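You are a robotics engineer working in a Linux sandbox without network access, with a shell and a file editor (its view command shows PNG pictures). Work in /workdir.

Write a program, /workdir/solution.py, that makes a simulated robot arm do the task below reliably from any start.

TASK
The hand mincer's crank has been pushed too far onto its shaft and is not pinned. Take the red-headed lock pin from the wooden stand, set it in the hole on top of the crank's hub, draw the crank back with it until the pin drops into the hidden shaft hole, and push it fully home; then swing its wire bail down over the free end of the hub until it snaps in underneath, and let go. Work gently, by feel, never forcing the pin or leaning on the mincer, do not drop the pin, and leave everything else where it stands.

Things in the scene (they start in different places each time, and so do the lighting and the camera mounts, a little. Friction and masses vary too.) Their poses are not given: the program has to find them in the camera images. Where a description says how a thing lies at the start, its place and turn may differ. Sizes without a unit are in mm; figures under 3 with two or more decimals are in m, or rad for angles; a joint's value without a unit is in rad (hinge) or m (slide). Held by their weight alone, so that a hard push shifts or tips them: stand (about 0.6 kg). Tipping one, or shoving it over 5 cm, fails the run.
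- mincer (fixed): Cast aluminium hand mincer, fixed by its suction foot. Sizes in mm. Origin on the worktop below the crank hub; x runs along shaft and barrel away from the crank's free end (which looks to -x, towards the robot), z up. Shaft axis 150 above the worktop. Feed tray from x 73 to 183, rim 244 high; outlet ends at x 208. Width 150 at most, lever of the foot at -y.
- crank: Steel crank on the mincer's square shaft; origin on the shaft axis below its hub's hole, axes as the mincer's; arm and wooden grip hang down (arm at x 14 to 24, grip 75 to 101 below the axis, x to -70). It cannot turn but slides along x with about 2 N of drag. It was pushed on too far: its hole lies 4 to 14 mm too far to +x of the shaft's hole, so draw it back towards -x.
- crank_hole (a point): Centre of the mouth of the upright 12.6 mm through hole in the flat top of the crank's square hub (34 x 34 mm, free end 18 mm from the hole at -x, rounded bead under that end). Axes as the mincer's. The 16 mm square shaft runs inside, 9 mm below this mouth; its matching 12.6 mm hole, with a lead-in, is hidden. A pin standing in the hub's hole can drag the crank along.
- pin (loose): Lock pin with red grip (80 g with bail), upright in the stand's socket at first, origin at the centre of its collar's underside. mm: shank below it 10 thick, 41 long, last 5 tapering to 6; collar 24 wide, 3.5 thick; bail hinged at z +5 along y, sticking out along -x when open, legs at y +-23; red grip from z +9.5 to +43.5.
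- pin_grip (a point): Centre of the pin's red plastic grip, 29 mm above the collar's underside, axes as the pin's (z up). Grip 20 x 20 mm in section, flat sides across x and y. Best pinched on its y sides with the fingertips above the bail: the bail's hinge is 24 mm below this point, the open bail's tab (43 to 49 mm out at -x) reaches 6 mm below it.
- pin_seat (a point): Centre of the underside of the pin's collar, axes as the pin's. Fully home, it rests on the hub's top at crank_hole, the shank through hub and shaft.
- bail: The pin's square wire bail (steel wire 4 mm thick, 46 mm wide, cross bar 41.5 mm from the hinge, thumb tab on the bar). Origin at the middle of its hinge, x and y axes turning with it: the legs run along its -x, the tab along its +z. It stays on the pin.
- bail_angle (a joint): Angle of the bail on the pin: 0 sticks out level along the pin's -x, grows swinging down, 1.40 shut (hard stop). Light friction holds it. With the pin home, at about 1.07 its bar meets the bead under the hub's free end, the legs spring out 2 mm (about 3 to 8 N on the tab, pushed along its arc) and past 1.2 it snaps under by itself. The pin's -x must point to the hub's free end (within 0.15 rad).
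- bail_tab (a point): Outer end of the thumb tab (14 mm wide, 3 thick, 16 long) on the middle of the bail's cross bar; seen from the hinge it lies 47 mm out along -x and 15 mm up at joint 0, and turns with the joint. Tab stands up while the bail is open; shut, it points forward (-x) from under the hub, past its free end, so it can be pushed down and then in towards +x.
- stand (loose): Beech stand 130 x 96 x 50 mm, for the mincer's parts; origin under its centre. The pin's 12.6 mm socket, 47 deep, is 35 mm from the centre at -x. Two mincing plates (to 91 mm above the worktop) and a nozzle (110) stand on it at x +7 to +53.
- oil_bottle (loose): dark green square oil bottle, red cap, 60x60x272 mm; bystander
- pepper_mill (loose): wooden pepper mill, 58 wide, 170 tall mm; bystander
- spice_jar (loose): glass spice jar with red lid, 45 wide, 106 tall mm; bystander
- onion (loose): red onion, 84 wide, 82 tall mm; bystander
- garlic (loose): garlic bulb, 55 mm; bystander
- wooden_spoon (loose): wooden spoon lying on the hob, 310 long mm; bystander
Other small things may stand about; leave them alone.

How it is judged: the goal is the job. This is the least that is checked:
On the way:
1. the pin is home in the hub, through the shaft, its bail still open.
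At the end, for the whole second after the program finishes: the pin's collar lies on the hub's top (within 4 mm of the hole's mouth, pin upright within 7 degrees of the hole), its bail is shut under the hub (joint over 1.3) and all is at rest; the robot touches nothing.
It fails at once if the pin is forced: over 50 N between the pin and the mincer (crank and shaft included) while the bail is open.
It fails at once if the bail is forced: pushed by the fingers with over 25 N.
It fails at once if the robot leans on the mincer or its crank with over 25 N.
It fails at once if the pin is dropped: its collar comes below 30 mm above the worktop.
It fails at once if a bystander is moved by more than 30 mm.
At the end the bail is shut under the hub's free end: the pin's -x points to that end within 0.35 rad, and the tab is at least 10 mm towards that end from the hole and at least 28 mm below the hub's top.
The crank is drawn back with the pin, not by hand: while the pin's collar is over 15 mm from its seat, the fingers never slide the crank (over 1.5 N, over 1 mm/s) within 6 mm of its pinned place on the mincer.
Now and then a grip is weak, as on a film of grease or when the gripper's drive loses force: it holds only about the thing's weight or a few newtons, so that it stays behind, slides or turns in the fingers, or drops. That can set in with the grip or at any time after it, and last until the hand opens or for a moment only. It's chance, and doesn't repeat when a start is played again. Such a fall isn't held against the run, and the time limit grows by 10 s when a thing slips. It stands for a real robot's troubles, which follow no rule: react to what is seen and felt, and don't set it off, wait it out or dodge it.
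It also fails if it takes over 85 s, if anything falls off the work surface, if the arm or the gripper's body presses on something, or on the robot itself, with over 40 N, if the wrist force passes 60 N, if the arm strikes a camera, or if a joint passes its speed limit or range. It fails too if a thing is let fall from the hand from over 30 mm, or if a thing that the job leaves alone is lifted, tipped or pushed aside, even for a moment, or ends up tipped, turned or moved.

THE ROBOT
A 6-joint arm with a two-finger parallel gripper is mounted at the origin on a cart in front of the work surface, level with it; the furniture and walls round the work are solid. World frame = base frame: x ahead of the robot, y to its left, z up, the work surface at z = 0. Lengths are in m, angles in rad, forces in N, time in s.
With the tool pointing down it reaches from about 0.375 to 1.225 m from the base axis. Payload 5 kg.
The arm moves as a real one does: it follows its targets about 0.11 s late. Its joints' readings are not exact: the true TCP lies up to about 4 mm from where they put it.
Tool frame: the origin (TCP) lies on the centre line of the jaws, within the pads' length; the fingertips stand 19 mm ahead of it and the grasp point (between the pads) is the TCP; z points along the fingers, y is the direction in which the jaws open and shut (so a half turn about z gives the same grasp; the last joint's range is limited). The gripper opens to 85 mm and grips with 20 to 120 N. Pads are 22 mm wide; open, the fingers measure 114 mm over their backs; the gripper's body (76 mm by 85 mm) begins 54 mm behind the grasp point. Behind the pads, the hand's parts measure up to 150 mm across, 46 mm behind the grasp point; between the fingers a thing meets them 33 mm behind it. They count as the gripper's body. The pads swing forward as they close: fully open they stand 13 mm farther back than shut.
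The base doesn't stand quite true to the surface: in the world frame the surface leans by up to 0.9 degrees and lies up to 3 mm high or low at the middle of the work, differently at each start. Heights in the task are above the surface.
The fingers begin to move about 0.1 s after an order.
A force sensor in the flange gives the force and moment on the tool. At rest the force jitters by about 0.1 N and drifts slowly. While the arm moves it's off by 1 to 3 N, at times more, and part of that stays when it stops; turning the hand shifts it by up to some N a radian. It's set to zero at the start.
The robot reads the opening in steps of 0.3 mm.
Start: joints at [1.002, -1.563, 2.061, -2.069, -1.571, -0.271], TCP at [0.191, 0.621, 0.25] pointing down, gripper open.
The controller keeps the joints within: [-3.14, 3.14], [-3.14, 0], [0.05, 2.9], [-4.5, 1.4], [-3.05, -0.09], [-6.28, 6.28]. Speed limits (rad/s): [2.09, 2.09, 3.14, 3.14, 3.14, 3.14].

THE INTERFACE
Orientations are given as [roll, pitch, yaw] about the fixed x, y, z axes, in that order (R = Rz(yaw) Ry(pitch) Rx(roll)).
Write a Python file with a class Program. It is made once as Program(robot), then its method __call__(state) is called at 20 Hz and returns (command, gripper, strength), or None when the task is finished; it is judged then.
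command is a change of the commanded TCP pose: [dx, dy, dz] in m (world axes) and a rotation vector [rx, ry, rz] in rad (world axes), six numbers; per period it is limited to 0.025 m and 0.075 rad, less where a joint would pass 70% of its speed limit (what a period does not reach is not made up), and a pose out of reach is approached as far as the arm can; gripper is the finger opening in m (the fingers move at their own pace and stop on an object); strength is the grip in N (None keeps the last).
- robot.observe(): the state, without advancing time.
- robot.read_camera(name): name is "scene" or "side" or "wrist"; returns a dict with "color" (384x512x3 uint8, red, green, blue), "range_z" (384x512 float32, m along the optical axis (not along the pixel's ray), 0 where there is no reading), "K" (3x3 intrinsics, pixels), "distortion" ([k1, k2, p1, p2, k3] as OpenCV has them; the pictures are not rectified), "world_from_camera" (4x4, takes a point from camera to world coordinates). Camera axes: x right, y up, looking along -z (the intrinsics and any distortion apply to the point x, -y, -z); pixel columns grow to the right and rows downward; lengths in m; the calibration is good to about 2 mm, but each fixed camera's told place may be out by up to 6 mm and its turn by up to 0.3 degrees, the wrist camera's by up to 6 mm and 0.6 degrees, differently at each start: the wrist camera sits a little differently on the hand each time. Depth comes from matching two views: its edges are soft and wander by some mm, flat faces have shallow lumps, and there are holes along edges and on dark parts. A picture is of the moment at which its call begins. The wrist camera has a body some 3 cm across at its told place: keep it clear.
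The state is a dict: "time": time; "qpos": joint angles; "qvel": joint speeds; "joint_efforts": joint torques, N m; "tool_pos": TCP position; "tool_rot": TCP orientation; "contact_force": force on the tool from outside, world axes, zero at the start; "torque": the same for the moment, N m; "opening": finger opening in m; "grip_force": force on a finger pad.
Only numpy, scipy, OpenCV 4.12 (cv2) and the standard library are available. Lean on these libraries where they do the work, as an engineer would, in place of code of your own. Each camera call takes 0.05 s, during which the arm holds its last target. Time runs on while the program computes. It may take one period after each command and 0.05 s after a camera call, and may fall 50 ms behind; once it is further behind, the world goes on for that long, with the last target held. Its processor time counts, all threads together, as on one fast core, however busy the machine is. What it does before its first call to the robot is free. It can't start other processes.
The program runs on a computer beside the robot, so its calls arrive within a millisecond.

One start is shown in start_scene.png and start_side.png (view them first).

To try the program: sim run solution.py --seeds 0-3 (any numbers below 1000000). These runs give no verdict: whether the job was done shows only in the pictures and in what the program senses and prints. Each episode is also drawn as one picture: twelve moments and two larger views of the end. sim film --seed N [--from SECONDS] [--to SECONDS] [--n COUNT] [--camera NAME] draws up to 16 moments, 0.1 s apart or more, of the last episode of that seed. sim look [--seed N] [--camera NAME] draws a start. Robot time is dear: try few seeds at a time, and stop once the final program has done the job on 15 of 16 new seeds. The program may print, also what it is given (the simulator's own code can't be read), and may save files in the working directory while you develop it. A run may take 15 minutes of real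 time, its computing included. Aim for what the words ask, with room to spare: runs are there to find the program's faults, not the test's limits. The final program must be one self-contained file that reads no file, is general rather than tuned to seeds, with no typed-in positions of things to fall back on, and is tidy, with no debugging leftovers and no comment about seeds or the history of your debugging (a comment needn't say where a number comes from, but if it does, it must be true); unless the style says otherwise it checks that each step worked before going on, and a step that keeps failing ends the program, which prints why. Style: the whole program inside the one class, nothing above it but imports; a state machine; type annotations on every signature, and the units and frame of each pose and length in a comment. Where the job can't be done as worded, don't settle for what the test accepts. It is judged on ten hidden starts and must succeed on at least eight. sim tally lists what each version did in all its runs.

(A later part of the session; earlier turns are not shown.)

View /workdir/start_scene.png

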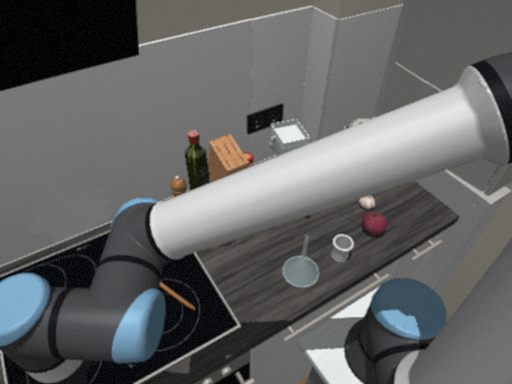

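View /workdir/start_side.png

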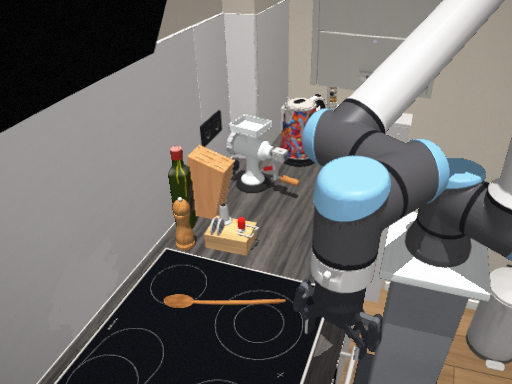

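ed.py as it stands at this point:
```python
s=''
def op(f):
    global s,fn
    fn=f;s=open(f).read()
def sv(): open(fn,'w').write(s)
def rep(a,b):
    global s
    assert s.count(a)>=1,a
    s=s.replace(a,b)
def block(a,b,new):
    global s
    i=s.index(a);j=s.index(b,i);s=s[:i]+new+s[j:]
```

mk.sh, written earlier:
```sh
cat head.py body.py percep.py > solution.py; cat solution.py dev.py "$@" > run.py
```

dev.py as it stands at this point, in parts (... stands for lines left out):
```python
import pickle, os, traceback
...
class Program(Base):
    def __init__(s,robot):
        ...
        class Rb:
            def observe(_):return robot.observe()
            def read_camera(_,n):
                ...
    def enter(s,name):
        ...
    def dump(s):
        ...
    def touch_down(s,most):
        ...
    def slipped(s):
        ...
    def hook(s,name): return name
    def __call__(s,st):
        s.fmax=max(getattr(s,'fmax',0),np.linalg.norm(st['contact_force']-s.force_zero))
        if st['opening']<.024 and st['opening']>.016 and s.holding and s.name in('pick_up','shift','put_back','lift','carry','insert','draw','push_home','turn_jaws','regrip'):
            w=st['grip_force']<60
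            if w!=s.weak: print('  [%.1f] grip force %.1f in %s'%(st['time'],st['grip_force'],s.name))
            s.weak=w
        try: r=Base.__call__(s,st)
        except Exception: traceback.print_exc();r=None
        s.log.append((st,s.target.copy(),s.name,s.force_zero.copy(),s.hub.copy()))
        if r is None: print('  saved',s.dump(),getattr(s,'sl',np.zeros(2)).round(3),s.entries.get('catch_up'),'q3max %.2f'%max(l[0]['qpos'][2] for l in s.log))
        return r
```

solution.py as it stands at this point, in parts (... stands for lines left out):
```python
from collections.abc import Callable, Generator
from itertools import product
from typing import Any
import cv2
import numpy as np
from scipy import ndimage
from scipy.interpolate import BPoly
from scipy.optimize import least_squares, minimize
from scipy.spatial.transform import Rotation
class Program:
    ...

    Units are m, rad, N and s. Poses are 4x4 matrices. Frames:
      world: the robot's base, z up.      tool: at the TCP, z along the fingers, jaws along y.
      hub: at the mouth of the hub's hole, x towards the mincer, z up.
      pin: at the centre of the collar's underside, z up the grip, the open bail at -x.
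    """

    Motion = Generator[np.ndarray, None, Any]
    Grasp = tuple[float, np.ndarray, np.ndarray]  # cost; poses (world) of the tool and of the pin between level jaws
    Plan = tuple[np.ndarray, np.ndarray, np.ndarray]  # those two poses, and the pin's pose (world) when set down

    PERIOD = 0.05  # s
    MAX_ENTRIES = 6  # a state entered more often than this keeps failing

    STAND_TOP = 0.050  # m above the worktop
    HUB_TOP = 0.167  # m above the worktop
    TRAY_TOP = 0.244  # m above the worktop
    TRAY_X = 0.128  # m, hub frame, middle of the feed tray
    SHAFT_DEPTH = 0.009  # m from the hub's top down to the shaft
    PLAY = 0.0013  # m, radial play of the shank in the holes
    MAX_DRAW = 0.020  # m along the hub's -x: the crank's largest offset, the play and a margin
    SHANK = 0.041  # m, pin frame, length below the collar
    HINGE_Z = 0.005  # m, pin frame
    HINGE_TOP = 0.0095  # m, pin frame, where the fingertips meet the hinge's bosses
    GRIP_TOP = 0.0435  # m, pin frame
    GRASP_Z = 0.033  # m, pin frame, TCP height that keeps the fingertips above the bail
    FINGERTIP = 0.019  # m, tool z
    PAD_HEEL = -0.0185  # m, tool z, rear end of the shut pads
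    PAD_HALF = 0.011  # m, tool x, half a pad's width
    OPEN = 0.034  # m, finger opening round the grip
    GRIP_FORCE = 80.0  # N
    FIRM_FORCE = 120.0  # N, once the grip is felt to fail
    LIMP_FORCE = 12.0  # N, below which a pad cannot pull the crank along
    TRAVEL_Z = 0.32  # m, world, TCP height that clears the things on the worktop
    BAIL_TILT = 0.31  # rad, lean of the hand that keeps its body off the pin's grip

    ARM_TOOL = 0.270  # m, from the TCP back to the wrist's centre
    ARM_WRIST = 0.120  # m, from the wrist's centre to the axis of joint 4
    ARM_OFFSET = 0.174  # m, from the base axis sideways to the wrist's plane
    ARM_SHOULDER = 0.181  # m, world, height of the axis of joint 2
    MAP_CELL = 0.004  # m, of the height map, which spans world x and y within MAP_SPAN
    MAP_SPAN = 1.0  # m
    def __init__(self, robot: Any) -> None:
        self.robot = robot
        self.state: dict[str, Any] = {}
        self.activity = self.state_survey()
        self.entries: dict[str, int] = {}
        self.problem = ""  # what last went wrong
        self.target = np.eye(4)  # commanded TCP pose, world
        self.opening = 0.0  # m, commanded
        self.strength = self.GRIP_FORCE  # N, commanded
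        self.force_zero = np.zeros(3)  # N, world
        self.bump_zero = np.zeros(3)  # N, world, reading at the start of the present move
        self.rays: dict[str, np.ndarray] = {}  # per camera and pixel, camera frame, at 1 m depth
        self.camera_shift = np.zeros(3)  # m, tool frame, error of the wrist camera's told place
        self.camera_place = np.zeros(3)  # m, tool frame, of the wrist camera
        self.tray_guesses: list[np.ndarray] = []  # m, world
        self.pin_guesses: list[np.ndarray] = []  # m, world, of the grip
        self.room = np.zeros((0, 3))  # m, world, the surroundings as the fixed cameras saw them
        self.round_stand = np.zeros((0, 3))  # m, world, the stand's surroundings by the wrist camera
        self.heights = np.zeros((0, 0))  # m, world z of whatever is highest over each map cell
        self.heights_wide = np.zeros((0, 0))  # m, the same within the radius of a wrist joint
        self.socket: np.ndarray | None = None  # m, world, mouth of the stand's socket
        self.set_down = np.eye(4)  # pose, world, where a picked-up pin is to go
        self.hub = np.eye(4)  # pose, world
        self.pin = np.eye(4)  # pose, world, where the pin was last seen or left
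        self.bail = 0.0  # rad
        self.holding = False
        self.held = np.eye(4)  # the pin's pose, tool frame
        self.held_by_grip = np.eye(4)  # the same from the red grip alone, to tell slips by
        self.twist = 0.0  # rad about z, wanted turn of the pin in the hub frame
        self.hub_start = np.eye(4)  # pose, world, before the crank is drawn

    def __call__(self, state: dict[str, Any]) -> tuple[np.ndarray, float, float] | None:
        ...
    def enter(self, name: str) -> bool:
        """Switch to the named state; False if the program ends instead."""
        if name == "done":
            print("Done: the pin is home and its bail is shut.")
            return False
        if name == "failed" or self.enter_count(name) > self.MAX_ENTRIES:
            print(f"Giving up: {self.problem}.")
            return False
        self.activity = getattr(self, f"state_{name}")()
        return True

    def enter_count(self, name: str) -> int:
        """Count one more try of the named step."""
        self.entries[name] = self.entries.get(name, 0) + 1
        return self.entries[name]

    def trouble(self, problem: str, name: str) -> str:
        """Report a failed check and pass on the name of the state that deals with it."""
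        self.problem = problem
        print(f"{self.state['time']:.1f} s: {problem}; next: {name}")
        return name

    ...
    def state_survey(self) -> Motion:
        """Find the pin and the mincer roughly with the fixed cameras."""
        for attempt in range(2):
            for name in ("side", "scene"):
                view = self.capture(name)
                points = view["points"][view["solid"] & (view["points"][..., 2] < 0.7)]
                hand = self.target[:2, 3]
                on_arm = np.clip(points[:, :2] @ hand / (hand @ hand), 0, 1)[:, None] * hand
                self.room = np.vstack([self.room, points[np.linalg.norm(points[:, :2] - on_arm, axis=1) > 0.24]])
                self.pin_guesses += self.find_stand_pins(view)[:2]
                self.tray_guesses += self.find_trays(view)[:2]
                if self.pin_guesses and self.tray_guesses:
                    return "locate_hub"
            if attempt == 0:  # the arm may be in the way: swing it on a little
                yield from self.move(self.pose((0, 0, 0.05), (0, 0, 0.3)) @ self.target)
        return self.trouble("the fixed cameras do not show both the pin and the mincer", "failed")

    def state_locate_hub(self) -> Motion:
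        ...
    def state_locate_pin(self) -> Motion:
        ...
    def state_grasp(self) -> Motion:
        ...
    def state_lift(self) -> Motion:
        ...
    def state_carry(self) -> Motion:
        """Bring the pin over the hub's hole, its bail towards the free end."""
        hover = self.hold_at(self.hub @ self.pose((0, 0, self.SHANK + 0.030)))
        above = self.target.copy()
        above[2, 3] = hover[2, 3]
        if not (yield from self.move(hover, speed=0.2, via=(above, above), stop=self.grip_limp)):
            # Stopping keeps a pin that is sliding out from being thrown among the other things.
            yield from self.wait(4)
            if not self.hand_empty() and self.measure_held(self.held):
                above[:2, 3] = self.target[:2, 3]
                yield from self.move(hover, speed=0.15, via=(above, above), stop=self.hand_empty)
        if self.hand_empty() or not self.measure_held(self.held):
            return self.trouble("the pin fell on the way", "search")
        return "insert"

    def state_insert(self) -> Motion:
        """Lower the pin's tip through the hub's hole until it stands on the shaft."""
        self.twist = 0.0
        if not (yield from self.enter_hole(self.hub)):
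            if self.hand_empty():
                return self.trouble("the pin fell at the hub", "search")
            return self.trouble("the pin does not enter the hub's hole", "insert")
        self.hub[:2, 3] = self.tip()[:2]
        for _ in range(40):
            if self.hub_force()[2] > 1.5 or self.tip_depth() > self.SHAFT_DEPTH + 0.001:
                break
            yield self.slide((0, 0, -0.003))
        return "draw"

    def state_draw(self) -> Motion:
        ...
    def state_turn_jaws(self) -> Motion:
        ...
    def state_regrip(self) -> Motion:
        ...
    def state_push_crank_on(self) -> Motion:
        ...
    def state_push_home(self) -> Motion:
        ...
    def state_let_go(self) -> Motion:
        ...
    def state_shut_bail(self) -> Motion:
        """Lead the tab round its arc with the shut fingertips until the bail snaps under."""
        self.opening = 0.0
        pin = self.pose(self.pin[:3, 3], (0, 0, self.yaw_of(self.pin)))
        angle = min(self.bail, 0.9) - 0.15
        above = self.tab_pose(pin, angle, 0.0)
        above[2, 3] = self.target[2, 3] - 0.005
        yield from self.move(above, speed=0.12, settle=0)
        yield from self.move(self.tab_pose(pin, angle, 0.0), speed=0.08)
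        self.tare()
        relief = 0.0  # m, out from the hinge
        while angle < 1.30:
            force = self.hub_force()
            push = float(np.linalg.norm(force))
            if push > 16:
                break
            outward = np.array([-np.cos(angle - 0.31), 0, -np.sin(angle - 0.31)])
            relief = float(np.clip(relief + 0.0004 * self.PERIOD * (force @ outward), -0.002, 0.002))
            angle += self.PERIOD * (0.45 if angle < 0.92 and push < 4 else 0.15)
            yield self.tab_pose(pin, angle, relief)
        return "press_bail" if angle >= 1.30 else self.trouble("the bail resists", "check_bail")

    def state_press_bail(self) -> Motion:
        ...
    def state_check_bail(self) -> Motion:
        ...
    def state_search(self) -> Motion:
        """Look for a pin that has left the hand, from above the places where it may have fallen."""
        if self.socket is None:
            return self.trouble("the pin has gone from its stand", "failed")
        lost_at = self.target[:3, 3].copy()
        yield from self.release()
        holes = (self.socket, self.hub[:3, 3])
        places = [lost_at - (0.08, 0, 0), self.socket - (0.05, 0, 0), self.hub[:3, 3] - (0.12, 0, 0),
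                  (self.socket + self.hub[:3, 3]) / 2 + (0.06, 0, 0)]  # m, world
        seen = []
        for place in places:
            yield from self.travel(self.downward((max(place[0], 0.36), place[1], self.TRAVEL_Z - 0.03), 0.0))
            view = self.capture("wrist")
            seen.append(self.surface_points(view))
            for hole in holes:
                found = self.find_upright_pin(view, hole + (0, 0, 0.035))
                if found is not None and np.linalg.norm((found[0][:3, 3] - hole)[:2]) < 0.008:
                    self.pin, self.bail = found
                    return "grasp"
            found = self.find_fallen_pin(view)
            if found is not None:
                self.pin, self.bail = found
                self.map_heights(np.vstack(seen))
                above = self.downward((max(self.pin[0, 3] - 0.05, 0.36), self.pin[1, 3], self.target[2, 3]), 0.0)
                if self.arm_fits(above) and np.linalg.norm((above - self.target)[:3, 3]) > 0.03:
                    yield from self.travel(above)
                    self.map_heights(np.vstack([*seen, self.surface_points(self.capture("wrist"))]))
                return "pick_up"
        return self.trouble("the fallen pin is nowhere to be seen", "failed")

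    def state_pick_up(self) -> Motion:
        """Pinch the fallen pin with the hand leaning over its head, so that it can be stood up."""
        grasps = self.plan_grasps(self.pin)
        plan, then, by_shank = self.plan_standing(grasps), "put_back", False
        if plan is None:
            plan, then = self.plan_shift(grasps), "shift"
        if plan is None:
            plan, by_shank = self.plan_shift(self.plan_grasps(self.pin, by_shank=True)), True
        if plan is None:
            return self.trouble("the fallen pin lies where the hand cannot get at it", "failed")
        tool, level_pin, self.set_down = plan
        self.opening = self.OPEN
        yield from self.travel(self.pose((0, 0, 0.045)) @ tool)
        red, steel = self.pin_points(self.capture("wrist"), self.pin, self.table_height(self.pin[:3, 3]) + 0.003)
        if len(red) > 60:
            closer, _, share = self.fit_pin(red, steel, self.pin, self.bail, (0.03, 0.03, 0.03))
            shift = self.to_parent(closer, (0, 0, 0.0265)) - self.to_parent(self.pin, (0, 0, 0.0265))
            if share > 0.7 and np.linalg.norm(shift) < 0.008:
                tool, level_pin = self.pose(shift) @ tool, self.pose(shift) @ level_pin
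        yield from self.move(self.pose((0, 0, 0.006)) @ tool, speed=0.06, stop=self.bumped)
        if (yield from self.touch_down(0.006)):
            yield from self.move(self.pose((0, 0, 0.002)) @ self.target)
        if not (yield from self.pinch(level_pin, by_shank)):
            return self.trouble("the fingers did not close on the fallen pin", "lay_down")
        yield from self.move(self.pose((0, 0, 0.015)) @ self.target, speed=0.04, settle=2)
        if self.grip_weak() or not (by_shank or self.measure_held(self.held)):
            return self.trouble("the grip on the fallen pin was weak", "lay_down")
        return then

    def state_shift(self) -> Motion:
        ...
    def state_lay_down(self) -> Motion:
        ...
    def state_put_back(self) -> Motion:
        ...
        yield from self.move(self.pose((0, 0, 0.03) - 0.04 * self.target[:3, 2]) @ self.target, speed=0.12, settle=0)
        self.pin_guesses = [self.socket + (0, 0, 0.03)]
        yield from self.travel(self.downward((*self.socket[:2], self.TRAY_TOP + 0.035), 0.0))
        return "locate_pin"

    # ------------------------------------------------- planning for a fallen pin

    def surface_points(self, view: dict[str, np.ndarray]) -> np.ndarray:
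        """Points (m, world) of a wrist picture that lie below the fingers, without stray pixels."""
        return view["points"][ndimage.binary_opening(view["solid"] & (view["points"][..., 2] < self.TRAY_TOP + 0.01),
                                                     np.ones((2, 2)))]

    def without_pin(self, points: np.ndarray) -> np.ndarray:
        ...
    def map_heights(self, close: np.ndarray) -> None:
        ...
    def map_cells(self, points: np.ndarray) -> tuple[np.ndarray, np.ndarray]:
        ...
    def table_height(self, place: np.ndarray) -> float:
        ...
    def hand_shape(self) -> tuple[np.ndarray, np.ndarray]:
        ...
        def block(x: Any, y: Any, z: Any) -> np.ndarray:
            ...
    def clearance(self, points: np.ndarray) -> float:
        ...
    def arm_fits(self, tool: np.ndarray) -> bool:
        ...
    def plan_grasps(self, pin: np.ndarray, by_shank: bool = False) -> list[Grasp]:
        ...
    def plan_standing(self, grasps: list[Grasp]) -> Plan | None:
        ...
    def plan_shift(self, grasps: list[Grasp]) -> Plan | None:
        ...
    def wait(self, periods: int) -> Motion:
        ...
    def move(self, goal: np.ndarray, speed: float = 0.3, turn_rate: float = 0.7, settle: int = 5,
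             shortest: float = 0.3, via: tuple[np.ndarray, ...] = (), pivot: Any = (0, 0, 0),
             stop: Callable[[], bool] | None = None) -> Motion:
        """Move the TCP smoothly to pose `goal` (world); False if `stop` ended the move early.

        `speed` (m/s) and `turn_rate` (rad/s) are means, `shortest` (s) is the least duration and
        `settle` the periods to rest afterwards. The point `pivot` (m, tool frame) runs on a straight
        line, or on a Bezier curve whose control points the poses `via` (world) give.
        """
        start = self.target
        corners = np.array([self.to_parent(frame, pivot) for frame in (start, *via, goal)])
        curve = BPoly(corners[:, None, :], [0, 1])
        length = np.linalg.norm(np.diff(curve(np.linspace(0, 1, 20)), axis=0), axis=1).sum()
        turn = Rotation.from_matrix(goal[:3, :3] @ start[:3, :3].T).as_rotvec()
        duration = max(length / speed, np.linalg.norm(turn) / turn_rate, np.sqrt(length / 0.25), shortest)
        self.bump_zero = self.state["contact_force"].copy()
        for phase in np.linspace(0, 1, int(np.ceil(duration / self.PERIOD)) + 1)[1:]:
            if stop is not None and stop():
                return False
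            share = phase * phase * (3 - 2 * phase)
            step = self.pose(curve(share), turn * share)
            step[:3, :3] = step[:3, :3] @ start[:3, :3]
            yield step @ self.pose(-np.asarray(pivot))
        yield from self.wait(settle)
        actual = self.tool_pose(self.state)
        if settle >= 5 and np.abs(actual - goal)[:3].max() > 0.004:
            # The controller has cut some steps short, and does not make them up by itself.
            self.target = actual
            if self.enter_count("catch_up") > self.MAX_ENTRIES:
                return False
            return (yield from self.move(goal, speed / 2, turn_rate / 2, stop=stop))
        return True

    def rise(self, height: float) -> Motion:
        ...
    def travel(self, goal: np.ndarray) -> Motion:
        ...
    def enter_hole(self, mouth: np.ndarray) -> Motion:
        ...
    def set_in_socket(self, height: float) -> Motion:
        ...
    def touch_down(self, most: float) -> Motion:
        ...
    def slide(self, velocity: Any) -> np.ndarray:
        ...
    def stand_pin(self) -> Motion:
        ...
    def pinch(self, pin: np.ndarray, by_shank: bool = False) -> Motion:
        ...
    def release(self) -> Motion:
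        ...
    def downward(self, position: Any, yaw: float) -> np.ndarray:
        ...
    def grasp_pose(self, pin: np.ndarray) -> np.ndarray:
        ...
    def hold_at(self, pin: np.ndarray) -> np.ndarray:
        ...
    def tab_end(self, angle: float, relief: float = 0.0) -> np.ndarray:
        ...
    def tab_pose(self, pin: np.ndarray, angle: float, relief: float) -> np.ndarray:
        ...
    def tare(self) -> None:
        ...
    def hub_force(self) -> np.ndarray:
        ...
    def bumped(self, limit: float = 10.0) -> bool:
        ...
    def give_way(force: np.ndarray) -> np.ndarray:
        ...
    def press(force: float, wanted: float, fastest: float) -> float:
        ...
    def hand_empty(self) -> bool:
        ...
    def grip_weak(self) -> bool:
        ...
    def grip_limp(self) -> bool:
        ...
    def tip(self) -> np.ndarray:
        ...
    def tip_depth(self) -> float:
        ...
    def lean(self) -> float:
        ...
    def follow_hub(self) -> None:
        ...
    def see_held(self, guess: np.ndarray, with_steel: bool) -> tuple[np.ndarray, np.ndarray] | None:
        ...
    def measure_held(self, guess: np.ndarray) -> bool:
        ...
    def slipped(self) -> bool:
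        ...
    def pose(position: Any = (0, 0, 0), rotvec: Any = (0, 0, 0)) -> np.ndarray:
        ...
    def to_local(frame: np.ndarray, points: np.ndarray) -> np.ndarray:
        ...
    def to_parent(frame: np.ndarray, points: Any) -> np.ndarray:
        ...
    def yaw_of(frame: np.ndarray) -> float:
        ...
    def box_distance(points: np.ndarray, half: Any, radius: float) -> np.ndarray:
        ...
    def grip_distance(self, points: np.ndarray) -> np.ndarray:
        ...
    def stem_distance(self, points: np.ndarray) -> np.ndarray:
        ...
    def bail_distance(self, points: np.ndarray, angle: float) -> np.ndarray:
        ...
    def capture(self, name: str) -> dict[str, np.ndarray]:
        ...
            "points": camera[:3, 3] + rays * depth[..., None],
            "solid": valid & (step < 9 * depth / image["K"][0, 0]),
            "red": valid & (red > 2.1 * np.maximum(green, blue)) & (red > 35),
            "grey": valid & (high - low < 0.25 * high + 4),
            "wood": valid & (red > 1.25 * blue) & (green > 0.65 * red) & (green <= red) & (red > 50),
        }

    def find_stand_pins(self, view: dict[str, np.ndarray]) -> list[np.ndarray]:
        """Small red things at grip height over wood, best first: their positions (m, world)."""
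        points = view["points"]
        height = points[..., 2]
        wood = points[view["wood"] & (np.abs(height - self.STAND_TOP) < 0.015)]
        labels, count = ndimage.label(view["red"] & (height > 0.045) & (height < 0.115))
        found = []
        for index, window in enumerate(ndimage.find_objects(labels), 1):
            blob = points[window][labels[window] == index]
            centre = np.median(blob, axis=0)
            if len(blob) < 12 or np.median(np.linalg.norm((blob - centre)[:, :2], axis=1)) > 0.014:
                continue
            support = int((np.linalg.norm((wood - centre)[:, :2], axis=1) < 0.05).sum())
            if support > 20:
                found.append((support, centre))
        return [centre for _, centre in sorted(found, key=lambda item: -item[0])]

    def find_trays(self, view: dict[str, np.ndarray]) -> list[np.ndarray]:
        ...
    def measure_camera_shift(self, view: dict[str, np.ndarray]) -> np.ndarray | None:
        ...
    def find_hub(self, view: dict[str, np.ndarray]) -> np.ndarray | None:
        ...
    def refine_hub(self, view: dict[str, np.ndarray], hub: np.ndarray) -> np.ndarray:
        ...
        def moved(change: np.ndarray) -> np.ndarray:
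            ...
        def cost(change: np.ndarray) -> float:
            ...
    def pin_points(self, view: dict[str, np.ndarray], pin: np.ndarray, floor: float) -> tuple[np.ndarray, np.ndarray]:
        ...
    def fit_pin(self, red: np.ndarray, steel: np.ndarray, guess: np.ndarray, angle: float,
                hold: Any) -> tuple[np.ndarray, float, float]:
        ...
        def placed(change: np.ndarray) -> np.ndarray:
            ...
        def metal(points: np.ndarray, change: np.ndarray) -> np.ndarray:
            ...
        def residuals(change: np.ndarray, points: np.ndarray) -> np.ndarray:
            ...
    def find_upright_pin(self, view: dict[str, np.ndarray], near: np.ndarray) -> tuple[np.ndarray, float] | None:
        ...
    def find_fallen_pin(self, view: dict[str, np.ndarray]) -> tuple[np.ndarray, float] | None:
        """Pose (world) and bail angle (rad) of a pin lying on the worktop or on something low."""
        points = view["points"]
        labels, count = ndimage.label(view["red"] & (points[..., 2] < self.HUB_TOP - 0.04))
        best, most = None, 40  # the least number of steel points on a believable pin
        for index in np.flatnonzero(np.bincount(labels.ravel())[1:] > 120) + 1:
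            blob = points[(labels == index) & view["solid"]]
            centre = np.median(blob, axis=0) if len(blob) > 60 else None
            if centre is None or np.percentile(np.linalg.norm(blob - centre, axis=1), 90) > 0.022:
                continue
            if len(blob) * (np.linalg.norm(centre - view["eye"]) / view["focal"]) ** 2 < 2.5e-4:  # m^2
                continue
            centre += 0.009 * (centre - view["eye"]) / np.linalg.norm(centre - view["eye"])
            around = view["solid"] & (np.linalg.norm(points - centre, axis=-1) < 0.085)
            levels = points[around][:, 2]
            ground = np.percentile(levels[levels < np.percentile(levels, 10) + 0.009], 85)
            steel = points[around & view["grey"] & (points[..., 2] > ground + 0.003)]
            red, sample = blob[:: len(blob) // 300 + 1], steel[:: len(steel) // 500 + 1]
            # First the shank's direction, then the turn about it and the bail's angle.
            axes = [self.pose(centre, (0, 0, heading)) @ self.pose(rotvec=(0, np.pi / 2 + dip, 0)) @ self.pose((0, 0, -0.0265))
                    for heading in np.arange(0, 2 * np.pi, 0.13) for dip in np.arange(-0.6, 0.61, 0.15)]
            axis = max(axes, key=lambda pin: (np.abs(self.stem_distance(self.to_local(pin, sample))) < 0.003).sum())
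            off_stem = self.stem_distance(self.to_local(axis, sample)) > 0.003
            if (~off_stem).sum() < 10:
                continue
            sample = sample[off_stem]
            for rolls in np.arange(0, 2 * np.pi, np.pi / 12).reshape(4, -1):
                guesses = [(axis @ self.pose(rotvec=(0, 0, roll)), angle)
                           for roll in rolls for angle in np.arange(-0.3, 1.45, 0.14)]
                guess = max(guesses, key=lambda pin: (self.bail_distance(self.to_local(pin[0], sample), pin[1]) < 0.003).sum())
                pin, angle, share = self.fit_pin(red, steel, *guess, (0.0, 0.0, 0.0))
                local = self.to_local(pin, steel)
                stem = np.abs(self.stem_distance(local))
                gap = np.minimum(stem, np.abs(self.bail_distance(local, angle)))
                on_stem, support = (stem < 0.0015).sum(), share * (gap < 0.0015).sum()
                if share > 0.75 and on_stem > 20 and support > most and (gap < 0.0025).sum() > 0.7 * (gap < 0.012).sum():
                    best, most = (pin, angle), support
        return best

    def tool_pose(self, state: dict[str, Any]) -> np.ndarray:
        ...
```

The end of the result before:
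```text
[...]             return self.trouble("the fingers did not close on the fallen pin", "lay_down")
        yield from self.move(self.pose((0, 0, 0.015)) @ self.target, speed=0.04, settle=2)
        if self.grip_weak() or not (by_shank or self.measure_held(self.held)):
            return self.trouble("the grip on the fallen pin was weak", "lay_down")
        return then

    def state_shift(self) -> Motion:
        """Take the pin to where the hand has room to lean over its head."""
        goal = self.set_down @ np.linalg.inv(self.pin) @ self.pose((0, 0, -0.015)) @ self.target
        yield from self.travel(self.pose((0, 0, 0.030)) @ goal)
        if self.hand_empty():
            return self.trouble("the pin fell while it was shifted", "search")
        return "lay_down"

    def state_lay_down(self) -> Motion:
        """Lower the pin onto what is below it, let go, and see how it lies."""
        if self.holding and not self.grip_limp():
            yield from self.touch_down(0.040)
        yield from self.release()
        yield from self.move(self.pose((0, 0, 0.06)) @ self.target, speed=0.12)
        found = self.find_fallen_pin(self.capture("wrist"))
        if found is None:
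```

```bash
cd /workdir; python3 - <<'E'
import ed
from ed import op,rep,block,sv
op('body.py')
block('''        hover = self.hold_at(self.hub @ self.pose((0, 0, self.SHANK + 0.030)))''','''    def state_insert''','''        for stop in (self.grip_limp, self.hand_empty):
            hover = self.hold_at(self.hub @ self.pose((0, 0, self.SHANK + 0.030)))
            above = self.target.copy()
            above[2, 3] = hover[2, 3]
            # Stopping keeps a pin that is sliding out from being thrown among the other things.
            arrived = yield from self.move(hover, speed=0.2, via=(above, above), stop=stop)
            yield from self.wait(0 if arrived else 4)
            if self.hand_empty() or not self.measure_held(self.held):
                break
            if arrived:
                return "insert"
        return self.trouble("the pin fell on the way", "search")

''')
block('''        actual = self.tool_pose(self.state)
        if settle''','''    def rise(''','''        if settle >= 5 and retries and np.abs(self.tool_pose(self.state) - goal).max() > 0.004:
            # The controller has cut some steps short, and does not make them up by itself.
            yield from self.wait(5)
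            self.target = self.tool_pose(self.state)
            return (yield from self.move(goal, speed / 2, turn_rate / 2, stop=stop, retries=retries - 1))
        return True

''')
rep("stop: Callable[[], bool] | None = None) -> Motion:","stop: Callable[[], bool] | None = None, retries: int = 2) -> Motion:")
block('''    def enter_count(''','''    def trouble(''','')
rep('''        if name == "done":''','''        self.entries[name] = self.entries.get(name, 0) + 1
        if name == "done":''')
rep("self.enter_count(name) >","self.entries[name] >")
rep('''            outward = np.array([-np.cos(angle - 0.31), 0, -np.sin(angle - 0.31)])
''','''            outward = self.tab_end(angle, 1.0) - self.tab_end(angle)  # unit vector from the hinge, pin frame
''')
rep("max(place[0], 0.36)","max(place[0], self.NEAREST_X)")
rep('''                above = self.downward((max(self.pin[0, 3] - 0.05, 0.36), self.pin[1, 3], self.target[2, 3]), 0.0)
''','''                x, y = max(self.pin[0, 3] - 0.05, self.NEAREST_X), self.pin[1, 3]
                above = self.downward((x, y, self.target[2, 3]), 0.0)
''')
rep('''    BAIL_TILT =''','''    NEAREST_X = 0.36  # m, world, how close to its base the arm brings the TCP for a look
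    BAIL_TILT =''')
rep('''    Motion = Gen''','''    View = dict[str, Any]  # one camera picture, see `capture`
    Motion = Gen''')
rep("dict[str, np.ndarray]) ->","View) ->")
rep('''                hand = self.target[:2, 3]
''','''                hand = self.target[:2, 3]  # m, world; what is near the line to it is the arm itself
''')
rep('''        red, steel = self.pin_points(self.capture("wrist"), self.pin, self.table_height(self.pin[:3, 3]) + 0.003)
''','''        floor = self.table_height(self.pin[:3, 3]) + 0.003  # m, world
        red, steel = self.pin_points(self.capture("wrist"), self.pin, floor)
''')
sv()
op('percep.py')
rep("dict[str, np.ndarray]","View");rep("labels, count = ndimage.label(view","labels, _ = ndimage.label(view")
sv()
op('dev.py');rep("s.entries.get('catch_up'),","");sv()
E
sh mk.sh; cp run.py run2.py; sh mk.sh exp3.py; awk 'length>120{print FILENAME": "FNR": "length}' solution.py; sim run run2.py --seeds 40-43 > o2.txt &  sim run run.py --seeds 25,26,31 > o3.txt; wait; cat o2.txt o3.txt | grep -v -e '-> locate_hub' -e 'locate_pin -> grasp' -e drawn
```

```text
solution.py: 528: 121
solution.py: 569: 124
solution.py: 593: 123
solution.py: 606: 128
solution.py: 623: 121
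solution.py: 1121: 132
solution.py: 1162: 127
solution.py: 1172: 127
solution.py: 1178: 121
seed 40: ran (35.22 s, 0.22 s of it while the program computed)
  peaks (forces smoothed over 0.04 s; joint_speed as a share of its limit): {'wrist_N': 8.88, 'joint_speed': 0.55}
  printed:
      [4.3] locate_hub -> locate_pin hub [ 0.5143 -0.1537  0.1697] -0.22 cam [ 0.7  4.5 -5.2]
      [8.0] grasp -> lift pin [0.4969 0.0817 0.0507] -0.261 -0.2 held [ 2.1  0.3 33.1] -0.059 78
      [8.6] lift -> carry 
      [10.8] carry -> insert  held [-0.3  0.1 33. ] 0.012 78
      [14.2] insert -> draw  tip [-0.   0.  -9.2] Fmax 2.4
      [18.6] draw -> push_home  tip [ -8.1  -0.  -18.2] Fmax 5.5
      [21.0] push_home -> let_go  tip [ -8.5  -0.2 -41.1] Fmax 10.0
      [22.4] let_go -> shut_bail pin in hub [-0.6  0.7 -0.3] -0.034 -0.15
      [28.6] shut_bail -> press_bail  Fmax 3.7
      [32.6] press_bail -> check_bail stop edge [-18.6   0.1 -44.4] F 5.0
      [33.9] check_bail -> done pin in hub [ 1.4 -1.2 -0.9] -0.034 -0.15
    Done: the pin is home and its bail is shut.
      saved /workdir/d/r_1542493.pkl [0.175 0.022] q3max 2.62
seed 41: ran (36.54 s, 0.39 s of it while the program computed)
  peaks (forces smoothed over 0.04 s; joint_speed as a share of its limit): {'wrist_N': 8.29, 'joint_speed': 0.54}
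  printed:
      [4.2] locate_hub -> locate_pin hub [ 0.5181 -0.1759  0.1722] 0.127 cam [-3.7  0.9  3.6]
      [8.1] grasp -> lift pin [0.5142 0.0852 0.051 ] 0.009 -0.01 held [ 1.2  1.  33. ] -0.024 78
      [8.7] lift -> carry 
      [11.0] carry -> insert  held [ 0.7  1.1 33. ] -0.011 78
      [14.5] insert -> draw  tip [-0.   0.  -9.2] Fmax 3.0
      [19.4] draw -> push_home  tip [ -7.7  -0.  -18.1] Fmax 5.1
      [22.2] push_home -> let_go  tip [ -7.9  -0.2 -41.3] Fmax 9.5
      [23.6] let_go -> shut_bail pin in hub [-1.1 -0.3 -0.2] -0.04 -0.01
      [29.7] shut_bail -> press_bail  Fmax 3.3
      [33.9] press_bail -> check_bail stop edge [-17.3   0.3 -44.4] F 5.5
      [35.2] check_bail -> done pin in hub [-0.2 -1.4 -0.7] -0.04 -0.01
    Done: the pin is home and its bail is shut.
      saved /workdir/d/r_1763879.pkl [0.172 0.017] q3max 2.57
seed 42: ran (36.13 s, 0.33 s of it while the program computed)
  peaks (forces smoothed over 0.04 s; joint_speed as a share of its limit): {'wrist_N': 7.18, 'joint_speed': 0.53}
  printed:
      [4.2] locate_hub -> locate_pin hub [ 0.5272 -0.1673  0.1675] 0.1 cam [ 0.2  3.  -0.5]
      [8.2] grasp -> lift pin [0.5269 0.1371 0.0526] 0.214 -0.09 held [ 0.7  1.  33. ] -0.052 78
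      [8.8] lift -> carry 
      [11.3] carry -> insert  held [-0.2 -0.5 33.2] -0.017 78
      [14.8] insert -> draw  tip [ 0.  -0.  -9.3] Fmax 3.5
      [19.9] draw -> push_home  tip [-10.6   0.6 -18.1] Fmax 5.4
      [22.4] push_home -> let_go  tip [-11.    0.3 -41.2] Fmax 8.6
      [23.8] let_go -> shut_bail pin in hub [-0.3  1.1  0. ] -0.004 -0.04
      [29.9] shut_bail -> press_bail  Fmax 3.9
      [33.5] press_bail -> check_bail stop edge [-20.1   0.  -44.3] F 5.0
      [34.8] check_bail -> done pin in hub [ 0.4 -0.6 -0.1] -0.004 -0.04
    Done: the pin is home and its bail is shut.
      saved /workdir/d/r_1678002.pkl [0.183 0.017] q3max 2.57
seed 43: ran (34.33 s, 0.42 s of it while the program computed)
  peaks (forces smoothed over 0.04 s; joint_speed as a share of its limit): {'wrist_N': 8.18, 'joint_speed': 0.58}
  printed:
      [4.0] locate_hub -> locate_pin hub [ 0.4587 -0.1353  0.1693] 0.159 cam [-4.3  0.7  0.4]
      [8.1] grasp -> lift pin [0.4678 0.1526 0.0505] -0.258 0.04 held [ 1.1 -0.1 33.3] -0.044 78
      [8.7] lift -> carry 
      [11.1] carry -> insert  held [ 0.1 -0.3 33.3] -0.013 78
      [14.6] insert -> draw  tip [ 0.  -0.  -9.3] Fmax 2.8
      [18.3] draw -> push_home  tip [ -5.2   0.1 -18.1] Fmax 5.0
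      [20.6] push_home -> let_go  tip [ -5.5  -0.2 -41.3] Fmax 8.1
      [22.0] let_go -> shut_bail pin in hub [-0.1  0.4 -0.1] -0.019 -0.03
      [28.1] shut_bail -> press_bail  Fmax 3.2
      [31.7] press_bail -> check_bail stop edge [-19.8   0.1 -44.2] F 4.7
      [33.0] check_bail -> done pin in hub [ 0.7 -1.6  0.1] -0.019 -0.03
    Done: the pin is home and its bail is shut.
      saved /workdir/d/r_1357916.pkl [0.19  0.022] q3max 2.67
4 run
seed 25: stopped at 95.01 s: out of time (95.01 s, 2.11 s of it while the program computed)
  peaks (forces smoothed over 0.04 s; joint_speed as a share of its limit): {'wrist_N': 8.38, 'joint_speed': 0.59}
  printed:
      [4.0] locate_hub -> locate_pin hub [ 0.476  -0.1716  0.1694] -0.066 cam [ 2.1  4.1 -0.6]
      [8.2] grasp -> lift pin [0.5354 0.1758 0.0498] 0.027 -0.02 held [ 0.  -0.  33.2] -0.0 78
      [8.8] lift -> carry 
      TEST DROP at [0.534 0.167 0.211]
      [9.9] grip force 0.0 in carry
    10.1 s: the pin fell on the way; next: search
      [10.1] carry -> search  held [ 0.  -0.  33.2] -0.0 0
      [13.4] search -> pick_up pin [0.368 0.089 0.022] zaxis [-0.01  0.9   0.44] xaxis [-0.99 -0.08  0.12] -0.36
       touch False from [0.368 0.116] 0.042 to 0.036
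    20.2 s: the grip on the fallen pin was weak; next: lay_down
      [20.2] pick_up -> lay_down tool [0.368 0.116 0.051] [ 0.01 -0.58 -0.81] held [-19.   -0.5  28.3] [ 0.51 -0.   -0.86] setyaw 1.6 -0.51
       touch True from [0.368 0.116] 0.051 to 0.036
    23.1 s: the pin is not where it was laid down; next: search
      [23.1] lay_down -> search pin [0.368 0.089 0.022] zaxis [-0.01  0.9   0.44] xaxis [-0.99 -0.08  0.12] -0.51
      [30.2] search -> pick_up pin [0.368 0.087 0.022] zaxis [-0.03  0.89  0.46] xaxis [-1.   -0.02 -0.02] -0.3
       touch False from [0.367 0.114] 0.0422 to 0.0362
      [36.6] grip force 78.2 in pick_up
      [37.0] pick_up -> put_back tool [0.367 0.114 0.051] [ 0.02 -0.57 -0.82] held [-16.1  -0.9  29.8] [ 0.44  0.   -0.9 ] setyaw 1.6 -0.05
       slip seen 46.6 put_back (array([-0.0015, -0.0005, -0.0008]), np.float64(0.092))
       slip seen 56.9 put_back (array([0.0011, 0.    , 0.0009]), np.float64(-0.106))
    61.6 s: the pin does not enter the stand's socket; next: put_back
      [61.6] put_back -> put_back tool [0.54  0.177 0.137] [ 0.44  0.01 -0.9 ] held [-16.2  -0.7  29.8] [ 0.44 -0.   -0.9 ] setyaw 1.6 1.04
      [73.0] put_back -> locate_pin tool [0.535 0.176 0.279] [ 0. -0. -1.] held [-16.4  -0.8  29.7] [ 0.45 -0.   -0.9 ] setyaw 1.6 1.36
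      [77.4] grasp -> lift pin [0.5335 0.1742 0.0499] -1.527 -0.18 held [ 1.5 -0.4 33.1] -0.075 78
      [78.0] lift -> carry 
      [80.7] carry -> insert  held [-0.3 -0.4 33.2] -0.022 78
      [84.2] insert -> draw  tip [-0.   0.  -9.2] Fmax 2.7
      [88.8] draw -> push_home  tip [ -7.7  -0.1 -18.2] Fmax 4.7
      [91.2] push_home -> let_go  tip [ -8.   -0.2 -41.2] Fmax 9.8
      [92.6] let_go -> shut_bail pin in hub [-0.1  1.4 -0. ] -0.032 -0.15
seed 26: ran (88.46 s, 0.96 s of it while the program computed)
  peaks (forces smoothed over 0.04 s; joint_speed as a share of its limit): {'wrist_N': 8.87, 'joint_speed': 0.7}
  printed:
      [3.9] locate_hub -> locate_pin hub [ 0.4683 -0.1305  0.1656] 0.099 cam [4.3 1.7 1.2]
      [7.8] grasp -> lift pin [0.4809 0.1408 0.0467] -0.264 -0.01 held [ 0.5 -0.2 33.1] -0.007 78
      [7.8] grip force 24.1 in lift
       slip seen 8.3 lift (array([-0.0011, -0.0007,  0.0189]), np.float64(0.042))
    9.2 s: the grip was weak when the pin was lifted; next: grasp
      [9.2] lift -> grasp 
      [11.2] grasp -> lift pin [0.4809 0.1401 0.0467] -0.291 -0.01 held [ 0.3 -0.2 33.1] -0.004 78
      [11.3] grip force 77.9 in lift
      [11.8] lift -> carry 
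      TEST DROP at [ 0.472 -0.053  0.269]
      [13.7] grip force 0.0 in carry
    13.9 s: the pin fell on the way; next: search
      [13.9] carry -> search  held [ 0.3 -0.2 33.1] -0.004 0
      [16.9] search -> pick_up pin [ 0.277 -0.174  0.029] zaxis [-0.59  0.64 -0.49] xaxis [-0.75 -0.66  0.04] 0.04
       touch False from [ 0.295 -0.194] 0.0472 to 0.0412
      [22.6] pick_up -> shift tool [ 0.295 -0.194  0.056] [ 0.02 -0.02 -1.  ] held [ 0.3 -0.2 33.1] [-0.  0. -1.] setyaw -3.14 0.04
      [27.8] shift -> lay_down 
       touch True from [0.371 0.234] 0.0704 to 0.0419
    32.0 s: the pin is not where it was laid down; next: search
      [32.0] lay_down -> search pin [ 0.277 -0.174  0.029] zaxis [-0.59  0.64 -0.49] xaxis [-0.75 -0.66  0.04] 0.04
      [35.5] search -> pick_up pin [0.368 0.254 0.023] zaxis [-0.04  0.97 -0.24] xaxis [-1.   -0.04  0.02] 0.01
       touch False from [0.369 0.284] 0.0325 to 0.0265
      [42.2] grip force 80.0 in pick_up
      [42.6] pick_up -> put_back tool [0.369 0.284 0.041] [ 0.04 -0.88 -0.47] held [11.6  0.5 29.6] [-0.68 -0.   -0.74] setyaw -0.4 0.01
      [59.4] put_back -> locate_pin tool [0.481 0.141 0.279] [ 0. -0. -1.] held [11.6  0.5 29.7] [-0.68 -0.   -0.74] setyaw -0.4 0.01
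      [62.4] grasp -> lift pin [0.4802 0.1408 0.0466] -0.421 0.01 held [ 0.1 -0.5 32.8] -0.008 78
      [63.0] lift -> carry 
      [65.2] carry -> insert  held [ 0.2 -0.5 32.8] -0.01 78
      [68.7] insert -> draw  tip [-0.3 -0.9 -9.2] Fmax 2.5
      [72.3] draw -> push_home  tip [ -5.1  -0.7 -18.1] Fmax 4.8
      [74.6] push_home -> let_go  tip [ -5.2  -1.  -41.3] Fmax 9.1
      [76.0] let_go -> shut_bail pin in hub [-1.1 -0.9 -0.1] -0.027 0.0
      [82.0] shut_bail -> press_bail  Fmax 3.4
      [85.8] press_bail -> check_bail stop edge [-19.2  -0.8 -44.3] F 4.8
      [87.0] check_bail -> done pin in hub [ 0.  -0.8 -0.5] -0.027 0.0
    Done: the pin is home and its bail is shut.
      saved /workdir/d/r_1309590.pkl [18.884  0.042] q3max 2.78
seed 31: stopped at 95.01 s: out of time (95.01 s, 1.75 s of it while the program computed)
  peaks (forces smoothed over 0.04 s; joint_speed as a share of its limit): {'wrist_N': 23.48, 'joint_speed': 0.6}
  printed:
      [4.3] locate_hub -> locate_pin hub [ 0.5201 -0.1907  0.166 ] -0.021 cam [-3.3 -3.8  0.1]
      [8.3] grasp -> lift pin [0.4574 0.0939 0.049 ] -0.423 -0.21 held [ 0.9 -1.  33.2] -0.041 78
      [8.4] grip force 24.1 in lift
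       slip seen 8.9 lift (array([-0.0005,  0.001 ,  0.0191]), np.float64(-0.009))
    9.8 s: the grip was weak when the pin was lifted; next: grasp
      [9.8] lift -> grasp 
      [11.8] grasp -> lift pin [0.4563 0.0928 0.049 ] -0.434 0.05 held [ 1.1 -1.  33.3] -0.029 78
      [11.9] grip force 77.9 in lift
      [12.4] lift -> carry 
      TEST DROP at [0.457 0.091 0.173]
      [13.2] grip force 0.0 in carry
    13.4 s: the pin fell on the way; next: search
      [13.4] carry -> search  held [ 1.1 -1.  33.3] -0.029 0
      [17.2] search -> pick_up pin [0.413 0.219 0.014] zaxis [-0.64 -0.75 -0.15] xaxis [ 0.07  0.14 -0.99] 0.29
       touch False from [0.392 0.193] 0.0285 to 0.0225
      [22.9] grip force 77.3 in pick_up
      [23.4] pick_up -> shift tool [0.392 0.193 0.037] [ 0.1   0.12 -0.99] held [30.4  0.1 17.2] [-1.  -0.  -0.1] setyaw -1.29 0.29
      [30.2] shift -> lay_down 
       touch True from [0.316 0.247] 0.0516 to 0.0211
      [34.7] lay_down -> pick_up pin [0.315 0.213 0.01 ] zaxis [-0.05  1.   -0.05] xaxis [ 0.02 -0.04 -1.  ] 0.22
       touch False from [0.317 0.245] 0.0298 to 0.0238
      [44.3] pick_up -> put_back tool [0.317 0.245 0.039] [ 0.03 -0.69 -0.72] held [-14.6   0.9  33.2] [ 0.76  0.   -0.65] setyaw 1.0 0.04
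    66.3 s: the pin does not enter the stand's socket; next: put_back
      [66.3] put_back -> put_back tool [0.451 0.081 0.135] [ 0.42  0.65 -0.64] held [-15.1   1.1  32.7] [ 0.77  0.   -0.64] setyaw 1.0 0.01
      [78.8] put_back -> locate_pin tool [0.457 0.094 0.279] [ 0. -0. -1.] held [-15.   1.  33.] [ 0.77  0.   -0.64] setyaw 1.0 -0.07
      [82.5] grasp -> lift pin [0.4575 0.094  0.0491] 0.998 -0.14 held [ 0.1 -0.7 33.3] -0.042 78
      [83.1] lift -> carry 
      [85.5] carry -> insert  held [-0.3  0.9 33.2] -0.027 78
      [89.0] insert -> draw  tip [ 0.  -0.  -9.5] Fmax 4.4
      [92.3] draw -> push_home  tip [ -3.8   0.4 -18.4] Fmax 5.1
      [94.5] push_home -> let_go  tip [ -4.1   0.2 -41.2] Fmax 8.7
3 run
```

```bash
cd /workdir; ls -t d | head -4; cat > t14.py <<'E'
exec(open('t5.py').read())
p,log,pics=setup('d/r_1309590.pkl')
held=[q for q in pics if q[3]=='pick_up'][-1][6]
for l in [l for l in log if l[2]=='put_back'][::5]: 
  T=p.tool_pose(l[0]);print(round(l[0]['time'],2),((p.to_parent(T@held,(0,0,-.041))-p.socket)*1e3).round(1),T[:3,2].round(2),round(p.yaw_of(T),2),(l[0]['contact_force']-l[3]).round(1))
E
python3 t14.py; sim film --seed 31 --from 51 --to 66 --n 12 --camera wrist; ls -t pics | head -1
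```

View /workdir/pics/part_6_31.png

```text
r_1309590.pkl
r_1912075.pkl
r_1720897.pkl
r_1678002.pkl
42.65 [-109.5   70.7    0.9] [ 0.04 -0.88 -0.47] -1.53 [-0.6 -0.9 -1.7]
43.05 [-109.7   70.5   10.6] [ 0.04 -0.88 -0.47] -1.53 [-0.9 -0.6 -2.7]
43.3 [-109.5   70.7   53.6] [ 0.04 -0.88 -0.47] -1.53 [-0.   0.1 -3.1]
43.55 [-109.3   70.8  120. ] [ 0.04 -0.88 -0.47] -1.53 [-1.2 -0.4 -2.3]
43.8 [-109.3   70.9  193.3] [ 0.04 -0.88 -0.47] -1.53 [ 0.2  0.1 -1.7]
44.05 [-109.3   70.9  257.1] [ 0.04 -0.88 -0.47] -1.53 [-0.1 -0.7 -0.4]
44.3 [-109.4   70.8  294.6] [ 0.04 -0.88 -0.47] -1.53 [ 0.3 -0.3 -1. ]
44.55 [-106.8   69.5  298.6] [ 0.05 -0.87 -0.48] -1.48 [-0.5  0.7 -2.2]
44.8 [-94.4  64.4 292.6] [ 0.1  -0.83 -0.55] -1.29 [-0.3  0.6 -2. ]
45.05 [-75.1  58.6 281.9] [ 0.17 -0.73 -0.67] -1.06 [-0.   0.2 -1.9]
45.3 [-54.2  55.6 268.2] [ 0.21 -0.57 -0.79] -0.83 [-0.6  1.2 -1.2]
45.55 [-36.3  56.9 254.5] [ 0.2  -0.39 -0.9 ] -0.62 [ 1.7  0.5 -3. ]
45.8 [-24.3  61.  243.5] [ 0.14 -0.21 -0.97] -0.43 [-1.9  1.9 -3.8]
46.05 [-18.   65.3 236.7] [ 0.06 -0.08 -1.  ] -0.28 [-0.3  0.9 -2.4]
46.3 [-15.7  67.9 233.8] [ 0.01 -0.01 -1.  ] -0.19 [-0.1  1.9 -3. ]
46.55 [-15.1  67.5 232.8] [-0.02 -0.01 -1.  ] -0.15 [-0.6  2.9 -3.5]
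46.8 [-12.7  62.9 230.4] [-0.08 -0.06 -0.99] -0.02 [-0.9  2.3 -2.9]
47.05 [ -9.9  54.2 227. ] [-0.18 -0.15 -0.97] 0.19 [ 0.3  2.  -2.4]
47.3 [ -7.4  41.5 223.9] [-0.26 -0.28 -0.92] 0.44 [-0.4  0.5 -2. ]
47.55 [ -5.2  26.1 222.1] [-0.3  -0.42 -0.86] 0.71 [ 0.1  1.  -1.7]
47.8 [ -2.7  11.3 221.9] [-0.29 -0.54 -0.79] 0.96 [-0.2  0.1 -3. ]
48.05 [ -0.7   1.3 222.3] [-0.27 -0.61 -0.75] 1.13 [-0.   1.3 -1.9]
48.3 [ -0.2  -1.  222.5] [-0.26 -0.62 -0.74] 1.17 [-0.4  1.5 -2.4]
48.55 [  0.   -1.  218.3] [-0.26 -0.62 -0.74] 1.17 [ 1.   0.4 -1.5]
48.8 [  0.1  -1.  185.8] [-0.26 -0.62 -0.74] 1.17 [-1.1  2.3 -0.7]
49.05 [  0.1  -1.  132.9] [-0.26 -0.62 -0.74] 1.17 [ 0.9  2.5 -1.6]
49.3 [-0.1 -1.  77.8] [-0.26 -0.62 -0.74] 1.17 [-0.7  0.9 -2.7]
49.55 [-0.3 -1.1 39.1] [-0.26 -0.62 -0.74] 1.17 [ 0.5  0.7 -3.7]
49.8 [-0.3 -1.1 30.1] [-0.26 -0.62 -0.74] 1.17 [ 0.   0.3 -2.3]
50.1 [-0.  -1.  26.7] [-0.26 -0.62 -0.74] 1.17 [-0.5  0.3 -0.9]
50.35 [-0.3 -1.  11.5] [-0.26 -0.62 -0.74] 1.17 [ 0.1  0.3 -2.8]
50.65 [-0.2 -1.   7.8] [-0.26 -0.62 -0.74] 1.17 [-0.4  0.7 -1.6]
50.9 [-0.2 -1.   3.7] [-0.26 -0.62 -0.74] 1.17 [ 0.6  0.2 -1.7]
51.15 [-0.2 -1.   2.6] [-0.26 -0.62 -0.74] 1.17 [0.3 0.5 0.4]
51.45 [-0.2 -1.   0.7] [-0.26 -0.62 -0.74] 1.17 [-0.   0.2  0.3]
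51.7 [-0.2 -1.  -0.8] [-0.26 -0.62 -0.74] 1.17 [0.  0.3 0.1]
52.0 [-0.2 -1.  -2.6] [-0.26 -0.62 -0.74] 1.17 [ 0.3 -0.1  0.2]
52.25 [-0.2 -1.  -4.3] [-0.26 -0.62 -0.74] 1.17 [ 0.7 -0.3  0.2]
52.55 [-0.2 -1.  -6.1] [-0.26 -0.62 -0.74] 1.17 [-0.1  0.   0.3]
52.85 [-0.1 -1.  -8.2] [-0.26 -0.62 -0.74] 1.17 [ 0.6 -0.3  0.8]
53.1 [ -0.2  -1.  -12. ] [-0.26 -0.62 -0.74] 1.17 [0.5 0.  0.4]
53.35 [ -0.2  -1.  -16.5] [-0.26 -0.62 -0.74] 1.17 [ 0.9 -0.2 -0.1]
53.6 [ -0.2  -1.  -20.9] [-0.26 -0.62 -0.74] 1.17 [-0.   0.3  0.2]
53.85 [ -0.2  -1.  -25.4] [-0.26 -0.62 -0.74] 1.17 [ 1.1 -0.4  0.7]
54.1 [ -0.1  -1.  -29.7] [-0.26 -0.62 -0.74] 1.17 [-0.   0.1 -0. ]
54.35 [ -0.2  -1.  -34.1] [-0.26 -0.62 -0.74] 1.17 [ 0.5 -0.5  0.2]
54.6 [ -0.2  -1.  -37.5] [-0.26 -0.62 -0.74] 1.17 [0.3 0.5 0.3]
54.85 [ -0.2  -1.  -39.3] [-0.26 -0.62 -0.74] 1.17 [ 0.2 -0.  -0.1]
55.1 [ -0.1  -1.  -40.3] [-0.26 -0.62 -0.74] 1.17 [-0.9 -0.2  2.2]
55.35 [ -0.1  -1.  -40.3] [-0.26 -0.62 -0.74] 1.17 [ 0.4 -0.3  0.6]
55.6 [ -0.1  -1.  -40.3] [-0.26 -0.62 -0.74] 1.17 [ 0.6 -0.3 -0.2]
55.85 [  2.9   6.5 -22.4] [-0.26 -0.62 -0.74] 1.17 [-0.3 -0.6 -0.3]
56.1 [ 9.5 21.1 12.3] [-0.26 -0.62 -0.74] 1.17 [1.1 1.2 1.1]
56.35 [10.1 23.8 34.2] [-0.26 -0.62 -0.74] 1.17 [ 1.   1.1 -0.9]
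56.6 [10.6 24.  94.7] [-0.26 -0.62 -0.74] 1.17 [-1.5  1.1  0.4]
56.85 [ 10.9  24.1 156.2] [-0.26 -0.62 -0.74] 1.17 [0.7 0.9 1. ]
57.1 [ 10.8  24.  172.3] [-0.27 -0.61 -0.74] 1.15 [ 0.4 -0.2  0.3]
57.35 [ 12.9  23.6 171.9] [-0.28 -0.55 -0.79] 1.01 [-0.1  1.5 -0.6]
57.6 [ 17.8  21.9 172. ] [-0.28 -0.43 -0.86] 0.77 [ 1.5  0.3 -0.4]
57.85 [ 24.8  17.5 173.9] [-0.24 -0.28 -0.93] 0.52 [0.9 1.5 0.2]
58.1 [ 31.7  10.6 177.4] [-0.15 -0.14 -0.98] 0.29 [ 0.3  1.8 -1.3]
58.35 [ 36.7   3.2 181.1] [-0.06 -0.04 -1.  ] 0.1 [ 0.2  1.3 -0.3]
58.6 [ 38.9  -1.1 183.2] [-0. -0. -1.] 0.01 [ 0.3  1.6 -0.7]
58.85 [ 39.1  -1.5 183.4] [-0. -0. -1.] 0.0 [1.4 1.7 0.1]
59.1 [ 39.2  -1.5 175.7] [ 0.  0. -1.] 0.0 [ 0.7  1.1 -0.2]
picture: /workdir/pics/part_6_31.png
part_6_31.png
```

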